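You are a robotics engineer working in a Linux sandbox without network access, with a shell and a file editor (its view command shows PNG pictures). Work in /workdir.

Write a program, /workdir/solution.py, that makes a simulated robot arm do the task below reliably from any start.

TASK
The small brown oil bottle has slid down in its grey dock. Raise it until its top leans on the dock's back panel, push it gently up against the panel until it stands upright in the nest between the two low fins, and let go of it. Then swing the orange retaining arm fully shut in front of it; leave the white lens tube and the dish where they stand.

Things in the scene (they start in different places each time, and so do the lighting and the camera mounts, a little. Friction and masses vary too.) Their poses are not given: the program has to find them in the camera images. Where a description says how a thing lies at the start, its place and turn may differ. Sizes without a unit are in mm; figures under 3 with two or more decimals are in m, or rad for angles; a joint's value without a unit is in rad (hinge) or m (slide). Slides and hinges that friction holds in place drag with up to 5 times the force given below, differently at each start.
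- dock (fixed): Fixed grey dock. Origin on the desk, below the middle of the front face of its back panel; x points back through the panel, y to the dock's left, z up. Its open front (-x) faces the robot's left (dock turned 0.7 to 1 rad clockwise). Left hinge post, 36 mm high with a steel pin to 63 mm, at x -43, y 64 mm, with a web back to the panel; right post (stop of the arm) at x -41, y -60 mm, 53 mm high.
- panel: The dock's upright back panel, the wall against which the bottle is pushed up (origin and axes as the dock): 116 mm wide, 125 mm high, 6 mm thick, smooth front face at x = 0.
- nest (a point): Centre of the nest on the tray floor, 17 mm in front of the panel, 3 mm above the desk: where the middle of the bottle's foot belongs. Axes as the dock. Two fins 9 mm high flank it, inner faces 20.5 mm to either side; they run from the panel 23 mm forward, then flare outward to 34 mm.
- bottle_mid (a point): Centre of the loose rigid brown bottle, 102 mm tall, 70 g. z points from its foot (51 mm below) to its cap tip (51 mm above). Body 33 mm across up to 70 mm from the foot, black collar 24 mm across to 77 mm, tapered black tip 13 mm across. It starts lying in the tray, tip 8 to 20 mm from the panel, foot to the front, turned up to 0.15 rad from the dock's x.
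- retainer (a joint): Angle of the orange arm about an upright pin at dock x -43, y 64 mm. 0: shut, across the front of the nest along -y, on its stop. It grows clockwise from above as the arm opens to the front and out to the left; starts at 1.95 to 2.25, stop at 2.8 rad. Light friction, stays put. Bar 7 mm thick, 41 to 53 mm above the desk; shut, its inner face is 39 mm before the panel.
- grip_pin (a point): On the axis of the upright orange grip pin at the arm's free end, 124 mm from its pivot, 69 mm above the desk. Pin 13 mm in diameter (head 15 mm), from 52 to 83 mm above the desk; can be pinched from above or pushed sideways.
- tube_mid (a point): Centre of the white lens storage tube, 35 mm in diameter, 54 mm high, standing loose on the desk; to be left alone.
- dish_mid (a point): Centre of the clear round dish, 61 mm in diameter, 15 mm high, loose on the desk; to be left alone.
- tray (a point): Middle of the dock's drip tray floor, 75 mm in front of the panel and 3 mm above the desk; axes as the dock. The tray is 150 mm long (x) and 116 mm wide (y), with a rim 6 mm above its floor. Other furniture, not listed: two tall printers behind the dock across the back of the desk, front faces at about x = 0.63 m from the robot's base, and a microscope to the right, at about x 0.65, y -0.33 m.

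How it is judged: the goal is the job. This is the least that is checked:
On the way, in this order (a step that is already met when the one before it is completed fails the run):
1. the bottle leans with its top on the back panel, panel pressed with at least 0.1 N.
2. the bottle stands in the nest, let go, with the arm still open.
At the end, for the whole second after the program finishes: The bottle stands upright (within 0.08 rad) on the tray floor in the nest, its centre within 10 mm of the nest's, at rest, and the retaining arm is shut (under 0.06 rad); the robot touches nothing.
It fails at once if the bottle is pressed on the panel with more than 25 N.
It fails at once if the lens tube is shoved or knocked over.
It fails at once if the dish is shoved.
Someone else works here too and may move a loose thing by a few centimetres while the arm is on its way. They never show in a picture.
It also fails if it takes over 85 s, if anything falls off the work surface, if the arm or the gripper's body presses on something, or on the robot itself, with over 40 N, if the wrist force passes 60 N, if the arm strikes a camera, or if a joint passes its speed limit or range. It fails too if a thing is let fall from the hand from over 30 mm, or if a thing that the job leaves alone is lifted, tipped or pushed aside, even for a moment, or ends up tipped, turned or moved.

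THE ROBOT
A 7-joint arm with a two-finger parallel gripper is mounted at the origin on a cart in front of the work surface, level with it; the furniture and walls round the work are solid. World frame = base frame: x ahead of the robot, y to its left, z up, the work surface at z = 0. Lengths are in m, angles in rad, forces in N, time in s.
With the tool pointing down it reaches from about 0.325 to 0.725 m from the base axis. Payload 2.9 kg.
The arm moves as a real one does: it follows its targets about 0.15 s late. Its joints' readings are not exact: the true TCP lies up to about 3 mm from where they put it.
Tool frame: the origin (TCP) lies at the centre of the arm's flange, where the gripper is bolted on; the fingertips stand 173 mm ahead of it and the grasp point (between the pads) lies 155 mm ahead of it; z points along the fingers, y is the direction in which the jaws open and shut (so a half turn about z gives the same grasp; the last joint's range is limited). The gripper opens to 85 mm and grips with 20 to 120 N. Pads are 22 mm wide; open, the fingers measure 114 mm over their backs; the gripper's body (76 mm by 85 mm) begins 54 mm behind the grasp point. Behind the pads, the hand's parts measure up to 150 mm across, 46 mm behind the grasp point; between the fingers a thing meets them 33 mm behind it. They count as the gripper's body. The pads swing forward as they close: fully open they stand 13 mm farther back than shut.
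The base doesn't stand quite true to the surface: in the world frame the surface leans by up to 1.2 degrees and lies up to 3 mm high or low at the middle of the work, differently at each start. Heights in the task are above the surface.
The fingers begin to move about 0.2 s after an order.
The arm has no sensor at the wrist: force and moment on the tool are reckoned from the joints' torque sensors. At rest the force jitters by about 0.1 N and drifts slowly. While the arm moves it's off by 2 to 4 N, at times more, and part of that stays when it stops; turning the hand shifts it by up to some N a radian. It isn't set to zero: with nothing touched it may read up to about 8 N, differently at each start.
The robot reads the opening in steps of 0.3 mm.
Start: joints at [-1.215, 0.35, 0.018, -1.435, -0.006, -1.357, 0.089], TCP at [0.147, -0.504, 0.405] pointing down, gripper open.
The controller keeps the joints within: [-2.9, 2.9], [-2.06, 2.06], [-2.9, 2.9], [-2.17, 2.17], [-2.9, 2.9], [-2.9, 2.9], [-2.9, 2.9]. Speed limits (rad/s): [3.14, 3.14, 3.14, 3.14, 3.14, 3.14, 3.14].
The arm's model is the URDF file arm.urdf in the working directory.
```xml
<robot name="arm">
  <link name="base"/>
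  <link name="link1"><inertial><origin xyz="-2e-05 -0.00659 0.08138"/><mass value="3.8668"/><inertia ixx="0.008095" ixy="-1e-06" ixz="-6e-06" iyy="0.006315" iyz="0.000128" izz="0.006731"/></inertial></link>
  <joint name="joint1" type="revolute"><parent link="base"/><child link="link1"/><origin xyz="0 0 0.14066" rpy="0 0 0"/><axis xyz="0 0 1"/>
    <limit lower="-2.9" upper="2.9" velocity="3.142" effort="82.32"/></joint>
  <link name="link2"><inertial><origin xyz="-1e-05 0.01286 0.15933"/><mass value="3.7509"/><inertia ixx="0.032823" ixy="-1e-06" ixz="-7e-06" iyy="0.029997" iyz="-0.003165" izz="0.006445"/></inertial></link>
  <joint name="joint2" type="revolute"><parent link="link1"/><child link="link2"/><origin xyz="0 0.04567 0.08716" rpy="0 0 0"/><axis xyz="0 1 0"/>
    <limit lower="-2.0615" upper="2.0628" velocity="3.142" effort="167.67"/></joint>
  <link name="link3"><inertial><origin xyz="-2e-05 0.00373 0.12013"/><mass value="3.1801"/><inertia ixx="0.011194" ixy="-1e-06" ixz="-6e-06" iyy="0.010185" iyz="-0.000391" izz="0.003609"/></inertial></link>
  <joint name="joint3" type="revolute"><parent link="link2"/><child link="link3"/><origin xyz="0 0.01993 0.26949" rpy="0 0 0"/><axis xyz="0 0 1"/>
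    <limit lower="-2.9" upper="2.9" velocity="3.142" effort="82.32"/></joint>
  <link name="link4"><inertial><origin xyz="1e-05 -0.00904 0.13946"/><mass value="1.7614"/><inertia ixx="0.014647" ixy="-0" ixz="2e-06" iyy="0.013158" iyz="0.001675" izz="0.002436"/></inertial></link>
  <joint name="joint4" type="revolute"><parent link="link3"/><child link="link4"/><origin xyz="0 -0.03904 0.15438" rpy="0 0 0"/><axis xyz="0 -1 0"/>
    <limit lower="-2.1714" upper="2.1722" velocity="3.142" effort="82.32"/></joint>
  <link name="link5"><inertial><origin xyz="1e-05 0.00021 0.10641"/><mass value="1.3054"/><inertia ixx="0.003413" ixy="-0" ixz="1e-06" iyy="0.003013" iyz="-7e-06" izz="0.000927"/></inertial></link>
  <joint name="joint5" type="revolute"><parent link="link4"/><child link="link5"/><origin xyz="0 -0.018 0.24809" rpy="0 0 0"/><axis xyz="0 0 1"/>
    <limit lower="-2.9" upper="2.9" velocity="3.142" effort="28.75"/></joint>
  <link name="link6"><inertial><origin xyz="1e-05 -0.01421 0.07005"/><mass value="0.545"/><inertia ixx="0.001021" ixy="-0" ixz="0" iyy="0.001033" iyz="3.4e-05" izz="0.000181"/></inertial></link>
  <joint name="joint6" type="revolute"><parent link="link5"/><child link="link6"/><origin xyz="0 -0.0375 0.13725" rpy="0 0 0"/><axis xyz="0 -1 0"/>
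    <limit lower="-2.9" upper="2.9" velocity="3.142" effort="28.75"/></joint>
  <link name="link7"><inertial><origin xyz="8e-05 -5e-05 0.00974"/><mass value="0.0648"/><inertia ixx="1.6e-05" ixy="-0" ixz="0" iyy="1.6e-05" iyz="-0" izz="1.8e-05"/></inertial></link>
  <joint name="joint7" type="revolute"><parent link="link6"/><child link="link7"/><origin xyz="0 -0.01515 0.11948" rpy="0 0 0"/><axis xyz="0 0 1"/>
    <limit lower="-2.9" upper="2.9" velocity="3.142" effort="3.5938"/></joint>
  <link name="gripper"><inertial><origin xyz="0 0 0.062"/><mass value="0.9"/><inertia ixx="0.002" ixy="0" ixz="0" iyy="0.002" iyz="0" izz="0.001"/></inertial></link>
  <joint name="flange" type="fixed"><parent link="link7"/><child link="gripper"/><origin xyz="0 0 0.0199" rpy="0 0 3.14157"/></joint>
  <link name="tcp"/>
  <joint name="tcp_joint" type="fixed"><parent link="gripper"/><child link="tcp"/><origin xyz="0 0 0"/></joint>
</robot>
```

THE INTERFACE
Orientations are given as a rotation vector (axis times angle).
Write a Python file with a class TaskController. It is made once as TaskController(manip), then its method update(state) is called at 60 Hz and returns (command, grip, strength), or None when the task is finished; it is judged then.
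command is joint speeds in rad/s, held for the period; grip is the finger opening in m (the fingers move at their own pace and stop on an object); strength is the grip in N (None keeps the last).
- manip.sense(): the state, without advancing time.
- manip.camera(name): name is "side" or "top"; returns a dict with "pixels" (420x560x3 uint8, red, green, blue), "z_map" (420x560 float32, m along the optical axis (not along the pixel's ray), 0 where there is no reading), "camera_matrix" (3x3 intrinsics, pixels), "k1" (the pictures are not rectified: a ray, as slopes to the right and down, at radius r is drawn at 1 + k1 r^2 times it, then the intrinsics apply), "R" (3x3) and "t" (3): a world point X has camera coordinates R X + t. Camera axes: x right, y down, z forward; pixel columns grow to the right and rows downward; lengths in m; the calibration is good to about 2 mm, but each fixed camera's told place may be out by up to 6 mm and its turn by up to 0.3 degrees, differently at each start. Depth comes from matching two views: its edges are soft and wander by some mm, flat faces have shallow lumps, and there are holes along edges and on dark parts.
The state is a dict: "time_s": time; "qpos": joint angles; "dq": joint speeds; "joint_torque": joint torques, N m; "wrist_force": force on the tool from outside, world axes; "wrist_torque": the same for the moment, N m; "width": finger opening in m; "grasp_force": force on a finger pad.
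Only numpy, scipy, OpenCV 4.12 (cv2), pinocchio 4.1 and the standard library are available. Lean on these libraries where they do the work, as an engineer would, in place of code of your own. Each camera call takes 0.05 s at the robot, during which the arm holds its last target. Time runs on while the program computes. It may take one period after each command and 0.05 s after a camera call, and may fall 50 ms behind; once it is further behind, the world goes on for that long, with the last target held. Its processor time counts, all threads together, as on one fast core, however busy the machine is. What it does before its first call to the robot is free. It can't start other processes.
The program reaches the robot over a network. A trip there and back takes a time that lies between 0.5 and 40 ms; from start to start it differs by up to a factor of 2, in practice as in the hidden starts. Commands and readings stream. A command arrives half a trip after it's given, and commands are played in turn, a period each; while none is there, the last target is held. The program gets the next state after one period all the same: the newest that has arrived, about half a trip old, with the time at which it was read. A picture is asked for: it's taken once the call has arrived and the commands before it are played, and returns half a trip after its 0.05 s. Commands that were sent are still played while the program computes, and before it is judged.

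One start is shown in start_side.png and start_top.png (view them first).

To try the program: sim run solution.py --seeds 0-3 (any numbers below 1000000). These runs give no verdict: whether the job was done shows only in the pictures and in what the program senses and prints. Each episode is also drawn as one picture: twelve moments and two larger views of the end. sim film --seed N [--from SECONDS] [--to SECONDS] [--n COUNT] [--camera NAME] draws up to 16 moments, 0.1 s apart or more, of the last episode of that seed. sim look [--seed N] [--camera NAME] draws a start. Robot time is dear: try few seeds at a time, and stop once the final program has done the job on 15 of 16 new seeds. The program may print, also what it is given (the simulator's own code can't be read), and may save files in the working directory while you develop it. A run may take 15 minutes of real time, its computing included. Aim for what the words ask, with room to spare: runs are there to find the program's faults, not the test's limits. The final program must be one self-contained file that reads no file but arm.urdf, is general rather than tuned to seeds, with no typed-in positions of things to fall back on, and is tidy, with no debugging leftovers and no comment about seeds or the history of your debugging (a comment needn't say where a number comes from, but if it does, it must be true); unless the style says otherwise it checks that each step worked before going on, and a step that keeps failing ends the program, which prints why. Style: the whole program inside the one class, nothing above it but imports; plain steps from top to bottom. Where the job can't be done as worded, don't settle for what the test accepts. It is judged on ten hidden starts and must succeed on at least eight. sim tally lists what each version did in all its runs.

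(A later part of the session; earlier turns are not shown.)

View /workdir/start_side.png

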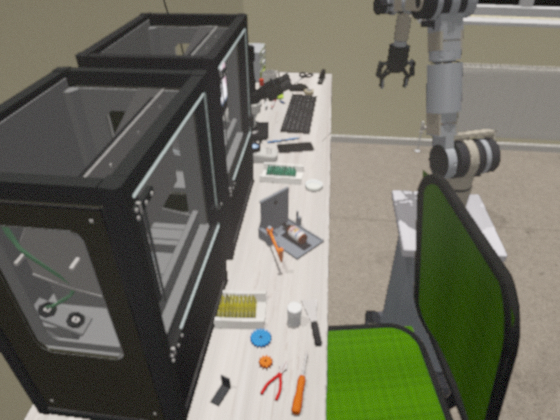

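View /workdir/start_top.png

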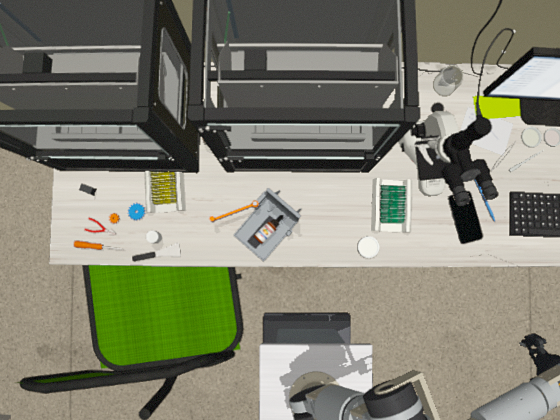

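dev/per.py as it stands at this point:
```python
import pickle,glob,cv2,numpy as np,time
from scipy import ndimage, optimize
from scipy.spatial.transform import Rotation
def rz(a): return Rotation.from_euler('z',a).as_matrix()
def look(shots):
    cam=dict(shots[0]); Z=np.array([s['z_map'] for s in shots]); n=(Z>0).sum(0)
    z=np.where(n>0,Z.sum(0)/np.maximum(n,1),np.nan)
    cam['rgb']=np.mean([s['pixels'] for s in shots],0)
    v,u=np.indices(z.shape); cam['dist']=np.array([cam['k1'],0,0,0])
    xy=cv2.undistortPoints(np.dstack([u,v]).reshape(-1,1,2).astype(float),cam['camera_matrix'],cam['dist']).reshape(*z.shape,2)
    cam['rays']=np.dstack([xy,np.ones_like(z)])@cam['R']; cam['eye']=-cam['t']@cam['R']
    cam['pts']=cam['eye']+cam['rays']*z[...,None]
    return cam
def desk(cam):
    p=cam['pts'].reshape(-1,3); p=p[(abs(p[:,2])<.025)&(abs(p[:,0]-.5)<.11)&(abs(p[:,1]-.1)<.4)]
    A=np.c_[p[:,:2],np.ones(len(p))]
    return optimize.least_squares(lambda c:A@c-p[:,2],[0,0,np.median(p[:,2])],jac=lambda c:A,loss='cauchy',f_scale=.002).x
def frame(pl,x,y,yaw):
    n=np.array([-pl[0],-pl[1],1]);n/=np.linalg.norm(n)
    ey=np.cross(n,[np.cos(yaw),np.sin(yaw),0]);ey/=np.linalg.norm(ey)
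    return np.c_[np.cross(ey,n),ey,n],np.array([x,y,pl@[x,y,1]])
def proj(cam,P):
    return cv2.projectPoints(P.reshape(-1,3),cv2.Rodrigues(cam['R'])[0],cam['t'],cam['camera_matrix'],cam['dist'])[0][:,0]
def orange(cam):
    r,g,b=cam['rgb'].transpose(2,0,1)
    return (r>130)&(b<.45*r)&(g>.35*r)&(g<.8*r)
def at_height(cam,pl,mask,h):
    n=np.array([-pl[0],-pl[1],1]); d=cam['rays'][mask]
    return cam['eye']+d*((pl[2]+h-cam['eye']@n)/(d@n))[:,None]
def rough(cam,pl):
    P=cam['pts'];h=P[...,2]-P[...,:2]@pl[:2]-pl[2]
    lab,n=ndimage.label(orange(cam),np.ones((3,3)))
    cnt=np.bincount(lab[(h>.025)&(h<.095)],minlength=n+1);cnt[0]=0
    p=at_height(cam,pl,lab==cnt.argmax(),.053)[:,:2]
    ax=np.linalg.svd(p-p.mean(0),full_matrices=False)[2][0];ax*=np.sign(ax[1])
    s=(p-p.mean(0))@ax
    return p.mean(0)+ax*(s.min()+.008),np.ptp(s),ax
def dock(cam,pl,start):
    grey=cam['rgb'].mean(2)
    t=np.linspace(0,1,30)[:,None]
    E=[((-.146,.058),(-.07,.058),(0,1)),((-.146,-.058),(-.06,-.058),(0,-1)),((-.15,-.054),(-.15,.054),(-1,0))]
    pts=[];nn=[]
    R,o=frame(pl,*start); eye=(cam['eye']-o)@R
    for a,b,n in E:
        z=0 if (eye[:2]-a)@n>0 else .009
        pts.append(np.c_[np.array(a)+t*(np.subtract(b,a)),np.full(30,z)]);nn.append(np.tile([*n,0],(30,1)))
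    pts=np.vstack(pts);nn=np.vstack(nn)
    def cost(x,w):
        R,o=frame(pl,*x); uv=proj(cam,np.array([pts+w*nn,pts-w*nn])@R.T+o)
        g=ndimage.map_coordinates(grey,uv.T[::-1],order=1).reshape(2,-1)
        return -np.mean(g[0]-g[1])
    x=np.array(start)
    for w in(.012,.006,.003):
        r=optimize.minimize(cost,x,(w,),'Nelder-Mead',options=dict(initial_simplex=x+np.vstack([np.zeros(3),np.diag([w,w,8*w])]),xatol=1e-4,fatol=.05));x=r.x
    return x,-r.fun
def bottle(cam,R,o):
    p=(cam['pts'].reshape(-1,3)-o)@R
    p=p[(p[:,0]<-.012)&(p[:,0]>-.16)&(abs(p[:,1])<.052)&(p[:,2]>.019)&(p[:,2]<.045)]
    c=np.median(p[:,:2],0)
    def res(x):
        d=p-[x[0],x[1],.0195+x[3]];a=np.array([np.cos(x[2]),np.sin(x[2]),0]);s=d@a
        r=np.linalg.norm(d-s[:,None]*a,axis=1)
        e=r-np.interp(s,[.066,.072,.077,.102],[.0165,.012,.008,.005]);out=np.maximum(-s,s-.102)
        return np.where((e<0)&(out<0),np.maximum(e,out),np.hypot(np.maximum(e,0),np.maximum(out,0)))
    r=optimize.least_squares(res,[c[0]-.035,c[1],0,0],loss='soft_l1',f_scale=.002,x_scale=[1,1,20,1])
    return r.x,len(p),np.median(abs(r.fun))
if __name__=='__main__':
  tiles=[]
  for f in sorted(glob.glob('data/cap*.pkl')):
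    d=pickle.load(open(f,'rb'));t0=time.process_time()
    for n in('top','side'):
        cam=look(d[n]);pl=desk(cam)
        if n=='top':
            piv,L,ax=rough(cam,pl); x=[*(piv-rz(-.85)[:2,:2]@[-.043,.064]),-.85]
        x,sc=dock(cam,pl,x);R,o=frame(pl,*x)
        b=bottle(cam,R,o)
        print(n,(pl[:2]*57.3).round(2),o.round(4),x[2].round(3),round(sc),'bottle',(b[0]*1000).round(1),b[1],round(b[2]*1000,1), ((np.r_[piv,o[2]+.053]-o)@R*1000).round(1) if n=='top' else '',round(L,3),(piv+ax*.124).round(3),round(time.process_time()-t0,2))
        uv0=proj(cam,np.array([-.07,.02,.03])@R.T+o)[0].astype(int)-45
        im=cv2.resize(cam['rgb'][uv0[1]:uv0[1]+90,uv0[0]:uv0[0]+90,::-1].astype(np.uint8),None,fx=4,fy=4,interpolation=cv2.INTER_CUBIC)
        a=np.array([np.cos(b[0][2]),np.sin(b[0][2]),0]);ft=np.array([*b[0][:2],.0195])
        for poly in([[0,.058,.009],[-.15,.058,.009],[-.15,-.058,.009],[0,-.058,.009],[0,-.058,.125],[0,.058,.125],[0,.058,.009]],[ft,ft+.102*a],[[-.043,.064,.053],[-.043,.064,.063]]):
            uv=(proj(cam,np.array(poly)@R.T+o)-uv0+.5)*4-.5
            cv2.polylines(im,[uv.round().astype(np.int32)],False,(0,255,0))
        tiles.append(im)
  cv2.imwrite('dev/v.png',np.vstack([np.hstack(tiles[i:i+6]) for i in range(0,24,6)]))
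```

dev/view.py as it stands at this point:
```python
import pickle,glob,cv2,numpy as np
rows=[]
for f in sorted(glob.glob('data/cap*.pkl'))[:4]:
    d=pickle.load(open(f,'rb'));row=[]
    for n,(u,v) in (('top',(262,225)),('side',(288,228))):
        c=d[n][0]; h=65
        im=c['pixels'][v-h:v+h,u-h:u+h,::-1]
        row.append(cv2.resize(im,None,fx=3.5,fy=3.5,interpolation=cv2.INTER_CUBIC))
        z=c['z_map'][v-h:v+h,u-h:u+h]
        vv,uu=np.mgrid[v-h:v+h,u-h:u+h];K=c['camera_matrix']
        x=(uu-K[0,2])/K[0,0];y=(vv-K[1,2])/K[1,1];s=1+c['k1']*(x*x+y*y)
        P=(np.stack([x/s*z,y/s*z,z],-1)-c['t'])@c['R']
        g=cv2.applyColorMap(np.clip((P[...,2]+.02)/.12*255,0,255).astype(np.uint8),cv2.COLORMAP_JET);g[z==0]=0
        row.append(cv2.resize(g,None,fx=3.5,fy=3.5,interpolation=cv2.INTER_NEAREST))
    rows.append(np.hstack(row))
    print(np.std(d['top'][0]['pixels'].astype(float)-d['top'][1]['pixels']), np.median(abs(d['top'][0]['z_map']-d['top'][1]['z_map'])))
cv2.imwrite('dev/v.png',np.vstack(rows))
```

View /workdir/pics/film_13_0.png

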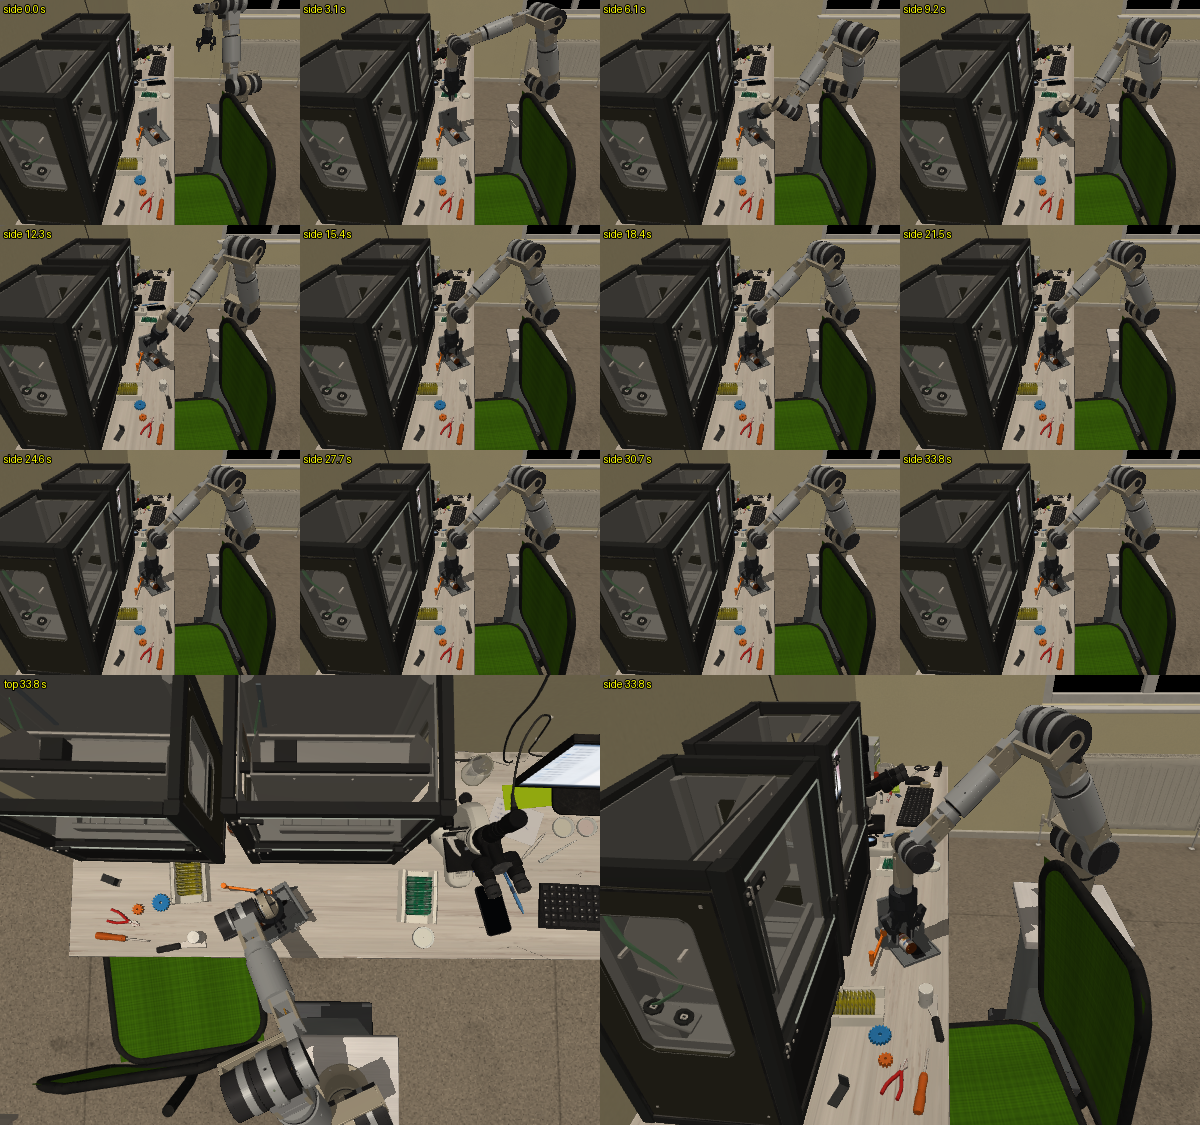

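```bash
cd /workdir; cat > solution.py <<'E'
from collections import deque

import cv2
import numpy as np
import pinocchio as pin
from scipy import ndimage, optimize
from scipy.spatial.transform import Rotation


class TaskController:
    """Stands the oil bottle up in its dock and shuts the retaining arm.

    The cameras give the layout; three touches on the panel tie it to the arm's
    own readings. Each step is a generator that yields one joint-speed command
    per period. Unless marked "world", places are in the dock's frame, and the
    hand's place is the middle of its shut fingertips. Units: m, rad, N, s.
    """

    # Robot
    DT = 1 / 60
    LAG = 0.15
    JOINT_SPEED = 2.0
    FINGERTIP = pin.SE3(np.eye(3), np.array([0, 0, 0.173]))
    PAD_HALF = 0.011
    STRENGTH = 20.0
    TOUCH_SPEED = 0.012
    FORCE_LIMIT = 30.0

    # Scene
    PANEL_HALF, PANEL_TOP = 0.058, 0.125
    TRAY_LENGTH, FLOOR, RIM = 0.150, 0.003, 0.009
    NEST = np.array([-0.017, 0.0])
    RADIUS, TIP_RADIUS, BODY, LENGTH = 0.0165, 0.0065, 0.070, 0.102
    HINGE = np.array([-0.043, 0.064])
    ARM_LENGTH, BAR_TOP = 0.124, 0.053
    PRINTER_FRONT = 0.63  # world x

    # Plan
    GRASP_HEIGHT = 0.038  # from the bottle's foot to the middle of the pads
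    GRASP_DEPTH = 0.007  # how far the fingertips reach past the bottle's axis
    LEAN = 0.8  # slope of the leaning bottle, and pitch of the hand holding it
    LIGHT_SQUEEZE = 3.0  # carries the bottle, yet lets the panel turn it
    TRIES = 3

    def __init__(self, manip):
        self.manip = manip
        self.model = pin.buildModelFromUrdf("arm.urdf")
        self.data = self.model.createData()
        self.tcp = self.model.getFrameId("tcp")
        self.grip = 0.0
        self.steps = self.job()

    def update(self, state):
        self.state = state
        try:
            return next(self.steps), self.grip, self.STRENGTH
        except StopIteration:
            print("Done: the bottle stands in the nest and the arm is shut.")
        except RuntimeError as reason:
            print(f"Stopped at {state['time_s']:.1f} s: {reason}.")
        return None

    # ------------------------------------------------------------------ the job

    def job(self):
        self.start_servo()
        self.find_dock()
        self.find_bottle()
        yield from self.go_to_dock()
        yield from self.touch_panel()
        yield from self.grasp_bottle()
        yield from self.lean_bottle()
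        yield from self.push_bottle_upright()
        yield from self.let_go_of_bottle()
        yield from self.shut_retainer()

    def find_dock(self):
        """Locate the dock in each camera, starting from the orange arm's hinge."""
        self.views = {name: self.look(name) for name in ("top", "side")}
        self.seen_dock = {}
        desks = {name: self.fit_desk(view) for name, view in self.views.items()}
        yaw = -0.85  # middle of the range the dock may be turned
        hinge = self.find_hinge(self.views["top"], desks["top"])
        guess = np.r_[hinge - self.turn(yaw)[:2, :2] @ self.HINGE, yaw]
        for name, view in self.views.items():
            guess = self.fit_tray(view, desks[name], guess)
            self.seen_dock[name] = self.frame_on_desk(desks[name], *guess)
        top, side = self.seen_dock["top"], self.seen_dock["side"]
        if np.linalg.norm(top.translation - side.translation) > 0.04:
            raise RuntimeError("the cameras disagree on where the dock is")
        self.dock = pin.SE3(top.rotation, (top.translation + side.translation) / 2)
        self.retainer = self.retainer_angle(self.views["top"])

    def find_bottle(self):
        """Note the lying bottle's foot and heading, and how the side camera sees it."""
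        self.foot, self.heading = self.fit_lying_bottle(self.views["top"])
        self.side_mark = self.bottle_mark(self.views["side"])

    def go_to_dock(self):
        """Swing over to the panel's top, drawing the hand in to clear the microscope."""
        start = self.q.copy()
        seed = start.copy()
        seed[0] = np.arctan2(self.dock.translation[1], self.dock.translation[0])
        goal = self.solve(self.pose([0.003, -0.04, self.PANEL_TOP + 0.06]), seed, 60)
        tuck = np.array([0, -0.25, 0, -0.25, 0, 0, 0])
        for u in self.ramp(3.0):
            yield self.drive(start + u * (goal - start) + np.sin(np.pi * u) * tuck)

    def touch_panel(self):
        """Correct the dock's place by touching the panel's top, face and right edge."""
        yield from self.move(self.pose([0.003, -0.04, self.PANEL_TOP + 0.015]), 0.8)
        top = yield from self.touch([0, 0, -1], 0.035, "the panel's top")
        self.shift_dock(2, top[2] - self.PANEL_TOP)
        yield from self.move(self.pose([-0.005, -0.04, self.PANEL_TOP + 0.015]), 0.4)

        corner = self.PAD_HALF * np.sin(self.LEAN)
        clear = -corner - 0.015
        yield from self.move(self.pose([clear - 0.005, -0.04, 0.13], pitch=self.LEAN / 2), 0.9)
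        yield from self.move(self.pose([clear, -0.04, 0.10], pitch=self.LEAN), 0.9)
        face = yield from self.touch([1, 0, 0], 0.035, "the panel's face")
        self.shift_dock(0, face[0] + corner)
        yield from self.move(self.pose([clear, -0.04, 0.10], pitch=self.LEAN), 0.4)

        edge = -self.PANEL_HALF - self.PAD_HALF
        sideways = dict(pitch=self.LEAN, spin=np.pi / 2)
        yield from self.move(self.pose([clear, edge - 0.016, 0.10], **sideways), 1.3)
        yield from self.move(self.pose([0.008, edge - 0.016, 0.10], **sideways), 0.7)
        side = yield from self.touch([0, 1, 0], 0.035, "the panel's edge")
        self.shift_dock(1, side[1] - edge)
        yield from self.move(self.pose([0.0, edge - 0.012, 0.10], **sideways), 0.4)
        yield from self.move(self.pose([-0.04, edge - 0.005, 0.11], **sideways), 0.6)

    def grasp_bottle(self):
        """Pinch the lying bottle from above, looking again if it has been moved."""
        for _ in range(self.TRIES):
            along = np.array([np.cos(self.heading), np.sin(self.heading)])
            spot = self.foot + self.GRASP_HEIGHT * along
            above = self.pose([*spot, 0.09], self.heading)
            self.grip = 0.052
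            yield from self.move(above, 1.6)
            yield from self.settle()
            if np.linalg.norm(self.bottle_mark(self.look("side")) - self.side_mark) < 0.005:
                height = self.FLOOR + self.RADIUS - self.GRASP_DEPTH
                grasp = self.pose([*spot, height], self.heading)
                if not (yield from self.move(grasp, 1.6, guard=7.0)):
                    yield from self.settle()
                    yield from self.close_fingers()
                    if abs(self.state["width"] - 2 * self.RADIUS) < 0.003:
                        return
                    yield from self.open_fingers(0.052)
                yield from self.move(above, 1.0)
            yield from self.stand_back()
            self.views = {name: self.look(name) for name in ("top", "side")}
            self.find_bottle()
            yield from self.move(self.pose([-0.08, 0, 0.17]), 1.3)
        raise RuntimeError("could not get hold of the bottle")

    def lean_bottle(self):
        """Raise the top, find the floor with the foot and lean the tip on the panel."""
        start = self.place(self.q)
        end = self.holding(self.LEAN) + [-0.010, 0, 0.007]
        yield from self.move(self.pose(start + [-0.003, 0, 0.012], self.heading), 0.5)
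        yield from self.move(self.pose(end, pitch=self.LEAN), 2.0)
        floor = yield from self.touch([0, 0, -1], 0.018, "the tray's floor", 3.0, 0.008)
        yield from self.move(self.pose([end[0], 0, floor[2] + 0.002], pitch=self.LEAN), 0.3)
        panel = yield from self.touch([1, 0, 0], 0.022, "the panel with the bottle", 3.0, 0.008)
        self.leaning = np.array([panel[0], 0, floor[2]])
        yield from self.ease_squeeze()
        yield from self.move(self.pose(self.leaning + [0.001, 0, -0.001], pitch=self.LEAN), 0.4,
                             free=False)
        yield from self.wait(0.4)
        self.check_bottle_held()

    def push_bottle_upright(self):
        """Push the bottle in: its top rides up the panel, turning it between the pads."""
        error = self.leaning - self.holding(self.LEAN)
        end = -self.PAD_HALF * np.sin(self.LEAN) - 0.001
        extra = end - self.holding(np.pi / 2)[0]

        def path(u):
            point = self.holding(self.LEAN + u * (np.pi / 2 - self.LEAN))
            point += [(1 - u) * error[0] + u * extra, 0, error[2] + 0.003 * min(1, 6 * u)]
            return self.pose(point, pitch=self.LEAN)

        yield from self.follow(path, 4.5, guard=7.0)
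        yield from self.wait(0.3)
        self.check_bottle_held()
        if self.place()[0] < end - 0.008:
            raise RuntimeError("the bottle jammed on its way into the nest")

    def let_go_of_bottle(self):
        """Set the foot down, open the fingers, back away and see that it stands."""
        here = self.place()
        down = np.array([here[0] - 0.001, 0, here[2] - 0.006])
        yield from self.move(self.pose(down, pitch=self.LEAN), 1.0, free=False)
        yield from self.wait(0.2)
        yield from self.open_fingers(0.044)
        yield from self.move(self.pose(down + [-0.05, 0, 0.06], pitch=self.LEAN), 1.0)
        yield from self.move(self.pose([-0.11, 0.02, 0.16], -0.8), 1.3)
        yield from self.wait(self.LAG)
        view = self.look("side")
        self.check_bottle_stands(view)
        seen = self.retainer_angle(view)
        if abs(seen - self.retainer) > 0.08:
            self.retainer = seen

    def shut_retainer(self):
        """Lead the grip pin round to the stop, then check arm and bottle."""
        for _ in range(self.TRIES):
            if (yield from self.reach_pin()):
                yield from self.swing_pin_to_stop()
            yield from self.open_fingers(0.026)
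            yield from self.move(pin.SE3(np.eye(3), np.array([0, 0, 0.08])) * self.hand(self.q), 0.8)
            yield from self.stand_back()
            self.retainer = self.retainer_angle(self.look("top"))
            self.check_bottle_stands(self.look("side"))
            if self.retainer < 0.04:
                return
        raise RuntimeError(f"the retaining arm stays {self.retainer:.2f} rad open")

    def reach_pin(self):
        """Pinch the pin from above, first drawing it out if the printer is in the way."""
        angle = self.retainer
        roomy = next(a for a in np.arange(angle, -0.3, -0.02)
                     if self.pin_pose(a).translation[0] < self.PRINTER_FRONT - 0.065)
        self.grip = 0.030
        if roomy < angle:
            tilt = 0.6
            ahead = self.PAD_HALF * np.cos(tilt) - 0.009
            slanted = dict(height=0.0795 - self.PAD_HALF * np.sin(tilt), pitch=-tilt)
            yield from self.move(self.pin_pose(angle, 0.03, 0.11, -tilt), 1.6)
            yield from self.move(self.pin_pose(angle, ahead + 0.010, **slanted), 0.8)
            yield from self.settle()
            yield from self.move(self.pin_pose(angle, ahead, **slanted), 1.0, guard=4.0)
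            if not (yield from self.pinch_pin()):
                return False
            yield from self.follow(
                lambda u: self.pin_pose(angle + u * (roomy - angle), ahead, **slanted),
                0.4 + 1.6 * (angle - roomy), free=False)
            yield from self.open_fingers(0.028)
            yield from self.move(self.pin_pose(roomy), 1.2)
        else:
            yield from self.move(self.pin_pose(angle, height=0.105), 1.5)
            if (yield from self.move(self.pin_pose(angle), 1.0, guard=7.0)):
                return False
        self.retainer = roomy
        yield from self.settle()
        return (yield from self.pinch_pin())

    def pinch_pin(self):
        yield from self.close_fingers()
        return 0.010 < self.state["width"] < 0.018

    def swing_pin_to_stop(self):
        start, near = self.retainer, min(self.retainer, 0.07)
        yield from self.follow(lambda u: self.pin_pose(start + u * (near - start)),
                               0.4 + 1.5 * start, free=False)
        yield from self.touch([1, 0, 0], 0.025, "the retaining arm's stop")

    def stand_back(self):
        """Take the hand to the dock's right, out of both cameras' way."""
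        yield from self.move(self.pose([-0.06, -0.05, 0.18]), 0.8)
        aside = self.pose([-0.06, -0.05, 0.18])
        bearing = np.arctan2(self.dock.translation[1] - 0.17, 0.45)
        aside.translation = np.array([0.47 * np.cos(bearing), 0.47 * np.sin(bearing), 0.19])
        yield from self.move(aside, 1.1)
        yield from self.wait(2 * self.LAG)

    # ------------------------------------------------------------------- checks

    def check_bottle_held(self):
        if self.state["grasp_force"] < 0.5:
            raise RuntimeError("the bottle slipped out of the fingers")

    def check_bottle_stands(self, view):
        centre, tilt = self.fit_standing_bottle(view)
        if np.linalg.norm(centre - self.NEST) > 0.010 or tilt > 0.25:
            raise RuntimeError("the bottle does not stand upright in the nest")

    # ----------------------------------------------------------------- geometry

    @staticmethod
    def turn(yaw):
        return Rotation.from_euler("z", yaw).as_matrix()

    def pose(self, point, yaw=0.0, pitch=0.0, spin=0.0):
        """World pose of the hand. With no turn it points down, jaws along the dock's y;
        pitch swings the fingers towards the heading yaw, spin turns them about themselves."""
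        rotation = Rotation.from_euler("ZYZ", [yaw, np.pi - pitch, spin]).as_matrix()
        return self.dock * pin.SE3(rotation, np.array(point, float))

    def pin_pose(self, angle, ahead=0.0, height=0.064, pitch=0.0):
        """Hand at the grip pin, jaws along the bar, `ahead` of it in the shutting direction."""
        point = self.HINGE + self.turn(-angle)[:2, :2] @ [ahead, -self.ARM_LENGTH]
        return self.pose([*point, height], -angle, pitch)

    def holding(self, slope):
        """Hand's place when the held bottle touches floor and panel at this slope."""
        sin, cos = np.sin(slope), np.cos(slope)
        gap = max((self.LENGTH - self.GRASP_HEIGHT) * cos + self.TIP_RADIUS * sin,
                  (self.BODY - self.GRASP_HEIGHT) * cos + self.RADIUS * sin)
        axis = np.array([-gap, 0, self.FLOOR + self.GRASP_HEIGHT * sin + self.RADIUS * cos])
        return axis + self.GRASP_DEPTH * np.array([np.sin(self.LEAN), 0, -np.cos(self.LEAN)])

    def shift_dock(self, axis, amount):
        if abs(amount) > 0.018:
            raise RuntimeError("the panel is not where the cameras saw it")
        self.dock = self.dock * pin.SE3(np.eye(3), amount * np.eye(3)[axis])

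    def hand(self, q):
        pin.framesForwardKinematics(self.model, self.data, q)
        return self.data.oMf[self.tcp] * self.FINGERTIP

    def place(self, q=None):
        """Hand's place at the joint angles q, by default the measured ones."""
        return self.dock.actInv(self.hand(self.state["qpos"] if q is None else q).translation)

    def solve(self, goal, q, rounds=2):
        """Damped least-squares inverse kinematics that keeps the elbow up."""
        flange = goal * self.FINGERTIP.inverse()
        for _ in range(rounds):
            jacobian = pin.computeFrameJacobian(self.model, self.data, q, self.tcp)
            pin.framesForwardKinematics(self.model, self.data, q)
            error = pin.log6(self.data.oMf[self.tcp].actInv(flange)).vector
            rest = -0.01 * q[2] * np.eye(7)[2]
            step = rest + jacobian.T @ np.linalg.solve(jacobian @ jacobian.T + 1e-5 * np.eye(6),
                                                       error - jacobian @ rest)
            q = np.clip(q + step / max(1, np.abs(step).max() / 0.2),
                        self.model.lowerPositionLimit + 0.05, self.model.upperPositionLimit - 0.05)
        return q

    # ------------------------------------------------------------------- motion

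    def start_servo(self):
        self.q = self.state["qpos"].copy()  # where the joints should be
        self.target = self.q.copy()  # what the robot has been told
        self.trim = np.zeros(7)
        ticks = round(self.LAG / self.DT)
        self.past = deque([self.q] * ticks, ticks)
        self.forces = deque([self.state["wrist_force"]], round(0.5 / self.DT))

    def drive(self, q, free=True):
        """Joint speeds that lead to q. The joints settle a little off their targets, so
        that offset is trimmed out while the hand moves slowly and touches nothing."""
        self.forces.append(self.state["wrist_force"])
        if np.linalg.norm(self.force_change()) > self.FORCE_LIMIT:
            raise RuntimeError("the hand ran into something")
        if free:
            pace = np.abs(q - self.past[0]).max() / self.LAG
            gain = 3.0 / (1 + (pace / 0.2) ** 2)
            self.trim += gain * self.DT * (self.past[0] - self.state["qpos"])
            self.trim = np.clip(self.trim, -0.04, 0.04)
        self.q = q
        self.past.append(q)
        speed = (q + self.trim - self.target) / self.DT
        speed /= max(1, np.abs(speed).max() / self.JOINT_SPEED)
        self.target = self.target + speed * self.DT
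        return speed

    def force_change(self):
        """Change of the force on the hand over the last half second, in dock axes."""
        forces = np.array(self.forces)
        return (forces[-2:].mean(0) - forces[:8].mean(0)) @ self.dock.rotation

    def ramp(self, duration):
        u = np.linspace(0, 1, round(duration / self.DT) + 1)[1:]
        return u * u * (3 - 2 * u)

    def follow(self, path, duration, guard=np.inf, free=True):
        """Run along path(0..1). Halts and returns True if the force jumps by `guard`."""
        for u in self.ramp(duration):
            if np.linalg.norm(self.force_change()) > guard:
                yield from self.relax()
                return True
            yield self.drive(self.solve(path(u), self.q), free)
        return False

    def move(self, goal, duration, guard=np.inf, free=True):
        start = self.hand(self.q)
        twist = pin.log3(start.rotation.T @ goal.rotation)

        def line(u):
            return pin.SE3(start.rotation @ pin.exp3(u * twist),
                           (1 - u) * start.translation + u * goal.translation)

        return (yield from self.follow(line, duration, guard, free))

    def touch(self, direction, reach, what, force=4.0, speed=TOUCH_SPEED):
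        """Creep along a dock axis until something pushes back; returns the hand's place."""
        yield from self.settle()
        goal = self.hand(self.q)
        step = self.dock.rotation @ direction * speed * self.DT
        for _ in range(round(reach / speed / self.DT)):
            if -self.force_change() @ direction > force:
                contact = self.place()
                yield from self.relax()
                return contact
            goal.translation = goal.translation + step
            yield self.drive(self.solve(goal, self.q), free=False)
        raise RuntimeError(f"did not feel {what}")

    def relax(self):
        """Take back the way the target had run ahead of the arm."""
        for q in list(self.past)[::-2]:
            yield self.drive(q, free=False)

    def wait(self, duration):
        for _ in range(round(duration / self.DT)):
            yield self.drive(self.q, free=False)

    def settle(self):
        for tick in range(round(0.7 / self.DT)):
            if tick > len(self.past) and np.linalg.norm(self.place() - self.place(self.q)) < 0.0007:
                return
            yield self.drive(self.q)

    def close_fingers(self):
        self.grip = 0.0
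        for _ in range(round(1.5 / self.DT)):
            if self.state["grasp_force"] > 0.8 * self.STRENGTH:
                break
            yield self.drive(self.q, free=False)
        yield from self.wait(0.1)

    def ease_squeeze(self):
        """Open the fingers by hairs until only a light squeeze is left."""
        self.grip = self.state["width"]
        for _ in range(round(3.0 / self.DT)):
            excess = self.state["grasp_force"] - self.LIGHT_SQUEEZE
            if excess < 0.7:
                return
            self.grip += 1.2e-4 * (excess + 1.0) * self.DT
            yield self.drive(self.q, free=False)
        raise RuntimeError("could not ease the grip on the bottle")

    def open_fingers(self, width):
        self.grip = width
        for _ in range(round(1.5 / self.DT)):
            if self.state["width"] > width - 0.001:
                return
            yield self.drive(self.q, free=False)
        raise RuntimeError("the fingers do not open")

    # ------------------------------------------------------------------- vision

    def look(self, name):
        """Average a few pictures; add each pixel's ray and point, both in the world."""
        shots = [self.manip.camera(name) for _ in range(3)]
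        view = dict(shots[0], name=name, distortion=np.array([shots[0]["k1"], 0, 0, 0]))
        view["rgb"] = np.mean([shot["pixels"] for shot in shots], 0, dtype=np.float32)
        depths = np.array([shot["z_map"] for shot in shots])
        count = (depths > 0).sum(0)
        depth = np.where(count > 0, depths.sum(0) / np.maximum(count, 1), np.nan)
        pixels = np.dstack(np.indices(depth.shape)[::-1]).reshape(-1, 1, 2).astype(float)
        slopes = cv2.undistortPoints(pixels, view["camera_matrix"], view["distortion"])
        view["rays"] = np.dstack([slopes.reshape(*depth.shape, 2), np.ones(depth.shape)]) @ view["R"]
        view["eye"] = -view["t"] @ view["R"]
        view["points"] = view["eye"] + view["rays"] * depth[..., None]
        return view

    @staticmethod
    def sample(view, image, frame, points):
        """Values of a one-channel image at points given in `frame`."""
        world = points.reshape(-1, 3) @ frame.rotation.T + frame.translation
        pixels = cv2.projectPoints(world, cv2.Rodrigues(view["R"])[0], view["t"],
                                   view["camera_matrix"], view["distortion"])[0][:, 0]
        return ndimage.map_coordinates(image, pixels.T[::-1], order=1).reshape(points.shape[:-1])

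    @staticmethod
    def on_level(view, frame, height):
        """Where each pixel's ray meets the level `height` of `frame`, in that frame."""
        eye, rays = frame.actInv(view["eye"]), view["rays"] @ frame.rotation
        return eye[:2] + rays[..., :2] * ((height - eye[2]) / rays[..., 2:])

    def dock_points(self, view):
        frame = self.seen_dock[view["name"]]
        return (view["points"] - frame.translation) @ frame.rotation

    @staticmethod
    def fit_desk(view):
        """Coefficients of the desk's plane z = a x + b y + c within the arm's reach."""
        points = view["points"][::2, ::2].reshape(-1, 3)
        x, y, z = points.T
        points = points[(np.abs(z) < 0.025) & (x > 0.39) & (x < 0.62) & (np.abs(y) < 0.5)]
        if len(points) < 500:
            raise RuntimeError("cannot see the desk")
        basis = np.c_[points[:, :2], np.ones(len(points))]
        return optimize.least_squares(lambda plane: basis @ plane - points[:, 2], np.zeros(3),
                                      lambda plane: basis, loss="cauchy", f_scale=0.002).x

    @staticmethod
    def frame_on_desk(desk, x, y, yaw):
        up = np.array([-desk[0], -desk[1], 1]) / np.linalg.norm([desk[0], desk[1], 1])
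        left = np.cross(up, [np.cos(yaw), np.sin(yaw), 0])
        left /= np.linalg.norm(left)
        return pin.SE3(np.c_[np.cross(left, up), left, up], np.array([x, y, desk @ [x, y, 1]]))

    def find_hinge(self, view, desk):
        """World x, y of the right-hand end of the largest raised orange thing."""
        red, green, blue = view["rgb"].transpose(2, 0, 1)
        orange = (red > 110) & (blue < 0.5 * red) & (green > 0.35 * red) & (green < 0.85 * red)
        labels, count = ndimage.label(orange, np.ones((3, 3)))
        height = view["points"][..., 2] - view["points"][..., :2] @ desk[:2] - desk[2]
        sizes = np.bincount(labels[orange & (height > 0.025) & (height < 0.095)], minlength=count + 1)
        if sizes.max() < 30:
            raise RuntimeError("cannot see the orange arm")
        blob = labels == sizes.argmax()
        level = np.nanmedian(view["points"][blob][:, 2] - height[blob]) + self.BAR_TOP
        points = self.on_level(view, pin.SE3.Identity(), level)[blob]
        middle = points.mean(0)
        along = np.linalg.svd(points - middle, full_matrices=False)[2][0]
        along *= np.sign(along[1])
        return middle + along * (((points - middle) @ along).min() + 0.008)

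    def fit_tray(self, view, desk, guess):
        """World x, y, yaw that lay the tray's outline on the edge from grey to desk."""
        half, front = self.PANEL_HALF, -self.TRAY_LENGTH
        eye = self.frame_on_desk(desk, *guess).actInv(view["eye"])
        outline, outward = [], []
        for start, end, normal in (((front + 0.004, half), (-0.07, half), (0, 1)),
                                   ((front + 0.004, -half), (-0.06, -half), (0, -1)),
                                   ((front, 0.004 - half), (front, half - 0.004), (-1, 0))):
            height = 0 if (eye[:2] - start) @ normal > 0 else self.RIM
            outline.extend(np.linspace((*start, height), (*end, height), 30))
            outward.extend([(*normal, 0)] * 30)
        outline, outward, grey = np.array(outline), np.array(outward), view["rgb"].mean(2)

        def cost(place, gap):
            probes = np.array([outline - gap * outward, outline + gap * outward])
            inside, outside = self.sample(view, grey, self.frame_on_desk(desk, *place), probes)
            return np.mean(inside - outside)

        for gap in (0.012, 0.006, 0.003):
            simplex = guess + np.vstack([np.zeros(3), np.diag([gap, gap, 8 * gap])])
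            fit = optimize.minimize(cost, guess, (gap,), "Nelder-Mead",
                                    options=dict(initial_simplex=simplex, xatol=2e-4, fatol=0.05))
            guess = fit.x
        if fit.fun > -12:
            raise RuntimeError(f"the {view['name']} camera cannot make out the tray")
        return guess

    def retainer_angle(self, view):
        """The angle at which the bar lies on the most orange pixels."""
        angles = np.arange(-0.2, 2.85, 0.005)
        reach = np.linspace(0.04, 0.112, 20)
        bars = np.dstack([self.HINGE[0] - np.outer(np.sin(angles), reach),
                          self.HINGE[1] - np.outer(np.cos(angles), reach),
                          np.full((len(angles), len(reach)), self.BAR_TOP - 0.003)])
        orange = view["rgb"][..., 0] - view["rgb"][..., 2]
        score = np.median(self.sample(view, orange, self.seen_dock[view["name"]], bars), 1)
        score -= np.median(score)
        if score.max() < 30:
            raise RuntimeError("cannot see the orange arm")
        weight = np.maximum(score - score.max() / 2, 0)
        return np.average(angles, weights=weight * (np.abs(angles - angles[score.argmax()]) < 0.1))

    def lying_points(self, view):
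        """Depth points on the upper half of a bottle that lies in the tray."""
        points = self.dock_points(view).reshape(-1, 3)
        x, y, z = points.T
        points = points[(x < -0.015) & (x > -self.TRAY_LENGTH - 0.01) & (np.abs(y) < 0.052)
                        & (z > self.FLOOR + self.RADIUS) & (z < 0.045)]
        if len(points) < 60:
            raise RuntimeError("cannot see the bottle lying in the tray")
        return points

    def bottle_mark(self, view):
        """A point that moves with the lying bottle, to tell whether it has been moved."""
        return np.median(self.lying_points(view)[:, :2], 0)

    def off_bottle(self, points, foot, axis):
        """Distance of points from the side of the bottle."""
        along = (points - foot) @ axis
        radius = np.interp(along, [self.BODY - 0.004, 0.075, 0.085],
                           [self.RADIUS, 0.012, self.TIP_RADIUS])
        return np.linalg.norm(points - foot - np.outer(along, axis), axis=1) - radius

    def fit_lying_bottle(self, view):
        """Foot and heading: the axis from depth, the place along it from the brown ends."""
        points = self.lying_points(view)
        middle = np.median(points[:, :2], 0)
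        level = self.FLOOR + self.RADIUS

        def misfit(p):
            axis = np.array([np.cos(p[1]), np.sin(p[1]), 0])
            foot = np.array([middle[0], p[0], p[2]]) - self.BODY / 2 * axis
            return self.off_bottle(points, foot, axis)

        y, heading, _ = optimize.least_squares(misfit, [middle[1], 0, level], loss="cauchy",
                                               f_scale=0.002, x_scale=[1, 20, 1]).x
        frame = self.seen_dock[view["name"]] * pin.SE3(self.turn(heading), np.array([middle[0], y, 0]))
        along, across = np.meshgrid(np.arange(-0.06, 0.06, 0.0005), np.linspace(-0.008, 0.008, 7))
        strip = np.dstack([along, across, np.full(along.shape, level + 0.014)])
        brown = self.sample(view, view["rgb"][..., 0] - view["rgb"][..., 1], frame, strip).mean(0)
        brown -= np.percentile(brown, 20)
        if brown.max() < 10:
            raise RuntimeError("the thing in the tray is not the brown bottle")
        body = along[0, brown > 0.4 * brown.max()]
        start = (body[0] + body[-1] - self.BODY) / 2
        return np.array([middle[0] + start * np.cos(heading), y + start * np.sin(heading)]), heading

    def fit_standing_bottle(self, view):
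        """Centre and tilt of a bottle that stands near the nest."""
        points = self.dock_points(view).reshape(-1, 3)
        x, y, z = points.T
        beside_bar = (z < 0.036) | (z > self.BAR_TOP + 0.005)
        points = points[(x < -0.012) & (x > -0.06) & (np.abs(y) < 0.035)
                        & (z > 0.015) & (z < 0.10) & beside_bar]
        if (points[:, 2] > self.BAR_TOP).sum() < 15:
            raise RuntimeError("cannot see the bottle standing in the dock")

        def misfit(p):
            axis = np.array([p[2], p[3], 1]) / np.linalg.norm([p[2], p[3], 1])
            return self.off_bottle(points, np.array([p[0], p[1], 0.045]) - 0.042 * axis, axis)

        fit = optimize.least_squares(misfit, [*self.NEST, 0, 0], loss="cauchy", f_scale=0.002,
                                     x_scale=[1, 1, 30, 30]).x
        return fit[:2], np.hypot(*fit[2:])
E
cat > dev/w.py <<'E'
import pickle, time, inspect
exec(open('/workdir/solution.py').read())
Base=TaskController
class TaskController(Base):
    def __init__(s,m):
        super().__init__(m); s.log=[]; s.shots=[]; s.last=None; np.set_printoptions(precision=4,suppress=True)
    def tag(s):
        g=s.steps; n=[]
        while g is not None and hasattr(g,'gi_code'): n.append(g.gi_code.co_name); g=g.gi_yieldfrom
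        return n[1:]
    def update(s,st):
        r=super().update(st)
        if r is None:
            s.look('top'); s.look('side')
            name='/workdir/data/run_%d_%d.pkl'%(s.dock.translation[0]*1e3,s.dock.translation[1]*1e3); print(name)
            pickle.dump(dict(log=s.log,shots=s.shots,seen={k:v.homogeneous for k,v in s.seen_dock.items()}),open(name,'wb')); return r
        t=s.tag()
        if t[0]!=s.last: s.last=t[0]; print('%.1f %s'%(st['time_s'],t[0]))
        s.log.append(('/'.join(x[:9] for x in t[:3]),st['time_s'],s.place(),s.place(s.q),st['wrist_force']@s.dock.rotation,st['width'],st['grasp_force'],st['qpos'],s.force_change()))
        return r
    def look(s,n):
        v=super().look(n); s.shots.append((s.state['time_s'],dict(v,rays=v['rays'].astype('f4'),points=v['points'].astype('f4')))); return v
    def shift_dock(s,a,d): print('   shift',a,round(d*1e3,1)); super().shift_dock(a,d)
    def push_bottle_upright(s):
        print('   lean err',(s.leaning-s.holding(s.LEAN))*1e3,s.state['grasp_force']); yield from super().push_bottle_upright()
def wrap(n):
    def f(s,*a):
        r=getattr(Base,n)(s,*a); print('   ',n,a[0]['name'],r); return r
    setattr(TaskController,n,f)
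for n in('retainer_angle','bottle_mark','fit_lying_bottle','fit_standing_bottle'): wrap(n)
E
cat > dev/off.py <<'E'
import sys,pickle,glob,time; sys.path.insert(0,'.')
import numpy as np
from solution import TaskController
np.set_printoptions(precision=1,suppress=True)
for f in sorted(glob.glob('data/cap*.pkl')):
    d=pickle.load(open(f,'rb'))
    class M:
        i=0
        def camera(s,n): s.i+=1; return d[n][s.i%4]
    c=TaskController(M()); t=time.process_time(); c.find_dock(); c.find_bottle()
    print(c.dock.translation*1e3,'ret %.3f %.3f'%(c.retainer,c.retainer_angle(c.views['side'])),c.foot*1e3,'%.3f'%c.heading,'tipgap %.1f'%(-c.foot[0]*1e3-102*np.cos(c.heading)),c.side_mark*1e3,'pinx %.3f'%c.pin_pose(c.retainer).translation[0],round(time.process_time()-t,2))
E
OMP_NUM_THREADS=1 python3 dev/off.py
```

```text
[606.6   7.5  -4.1] ret 2.253 2.270 [-121.2    3.5] -0.056 tipgap 19.3 [-87.4   3.5] pinx 0.646 0.25
[522.6 138.9   0.7] ret 2.214 2.202 [-117.1    7.7] -0.026 tipgap 15.2 [-84.2  12.8] pinx 0.562 0.35
[577.4   4.    3.8] ret 2.036 2.023 [-125.3   -2.6] 0.019 tipgap 23.3 [-94.1   1.8] pinx 0.560 0.27
[600.9 104.9  -1.5] ret 2.005 1.996 [-120.7    5.2] -0.171 tipgap 20.2 [-85.9   2.7] pinx 0.561 0.28
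[575.2 -35.9   3.5] ret 1.979 1.955 [-114.     1.4] 0.036 tipgap 12.0 [-81.9   4.1] pinx 0.564 0.31
[575.4  76.1  -4.5] ret 2.053 2.040 [-125.9   -1. ] 0.044 tipgap 24.0 [-88.7   5.2] pinx 0.545 0.28
[550.8  13.7  -1.8] ret 2.250 2.232 [-118.6    4. ] -0.211 tipgap 18.8 [-88.   -1.8] pinx 0.592 0.23
[553.  144.    3.8] ret 2.249 2.249 [-123.     5.5] 0.101 tipgap 21.6 [-91.4  13.4] pinx 0.582 0.24
[602.  -45.1  -4.2] ret 2.002 1.977 [-119.8   -6.1] 0.175 tipgap 19.4 [-87.5   4.6] pinx 0.608 0.23
[573.9 151.2  -6.5] ret 2.070 2.045 [-117.9    8.6] 0.120 tipgap 16.6 [-79.9  16.1] pinx 0.551 0.38
[561.3  88.7   4.1] ret 2.038 2.010 [-115.9    1.7] -0.143 tipgap 14.9 [-79.8   2.8] pinx 0.533 0.3
[525.   42.6  -1.9] ret 2.191 2.153 [-125.5    8.9] -0.175 tipgap 25.1 [-91.6   7.1] pinx 0.559 0.3
```

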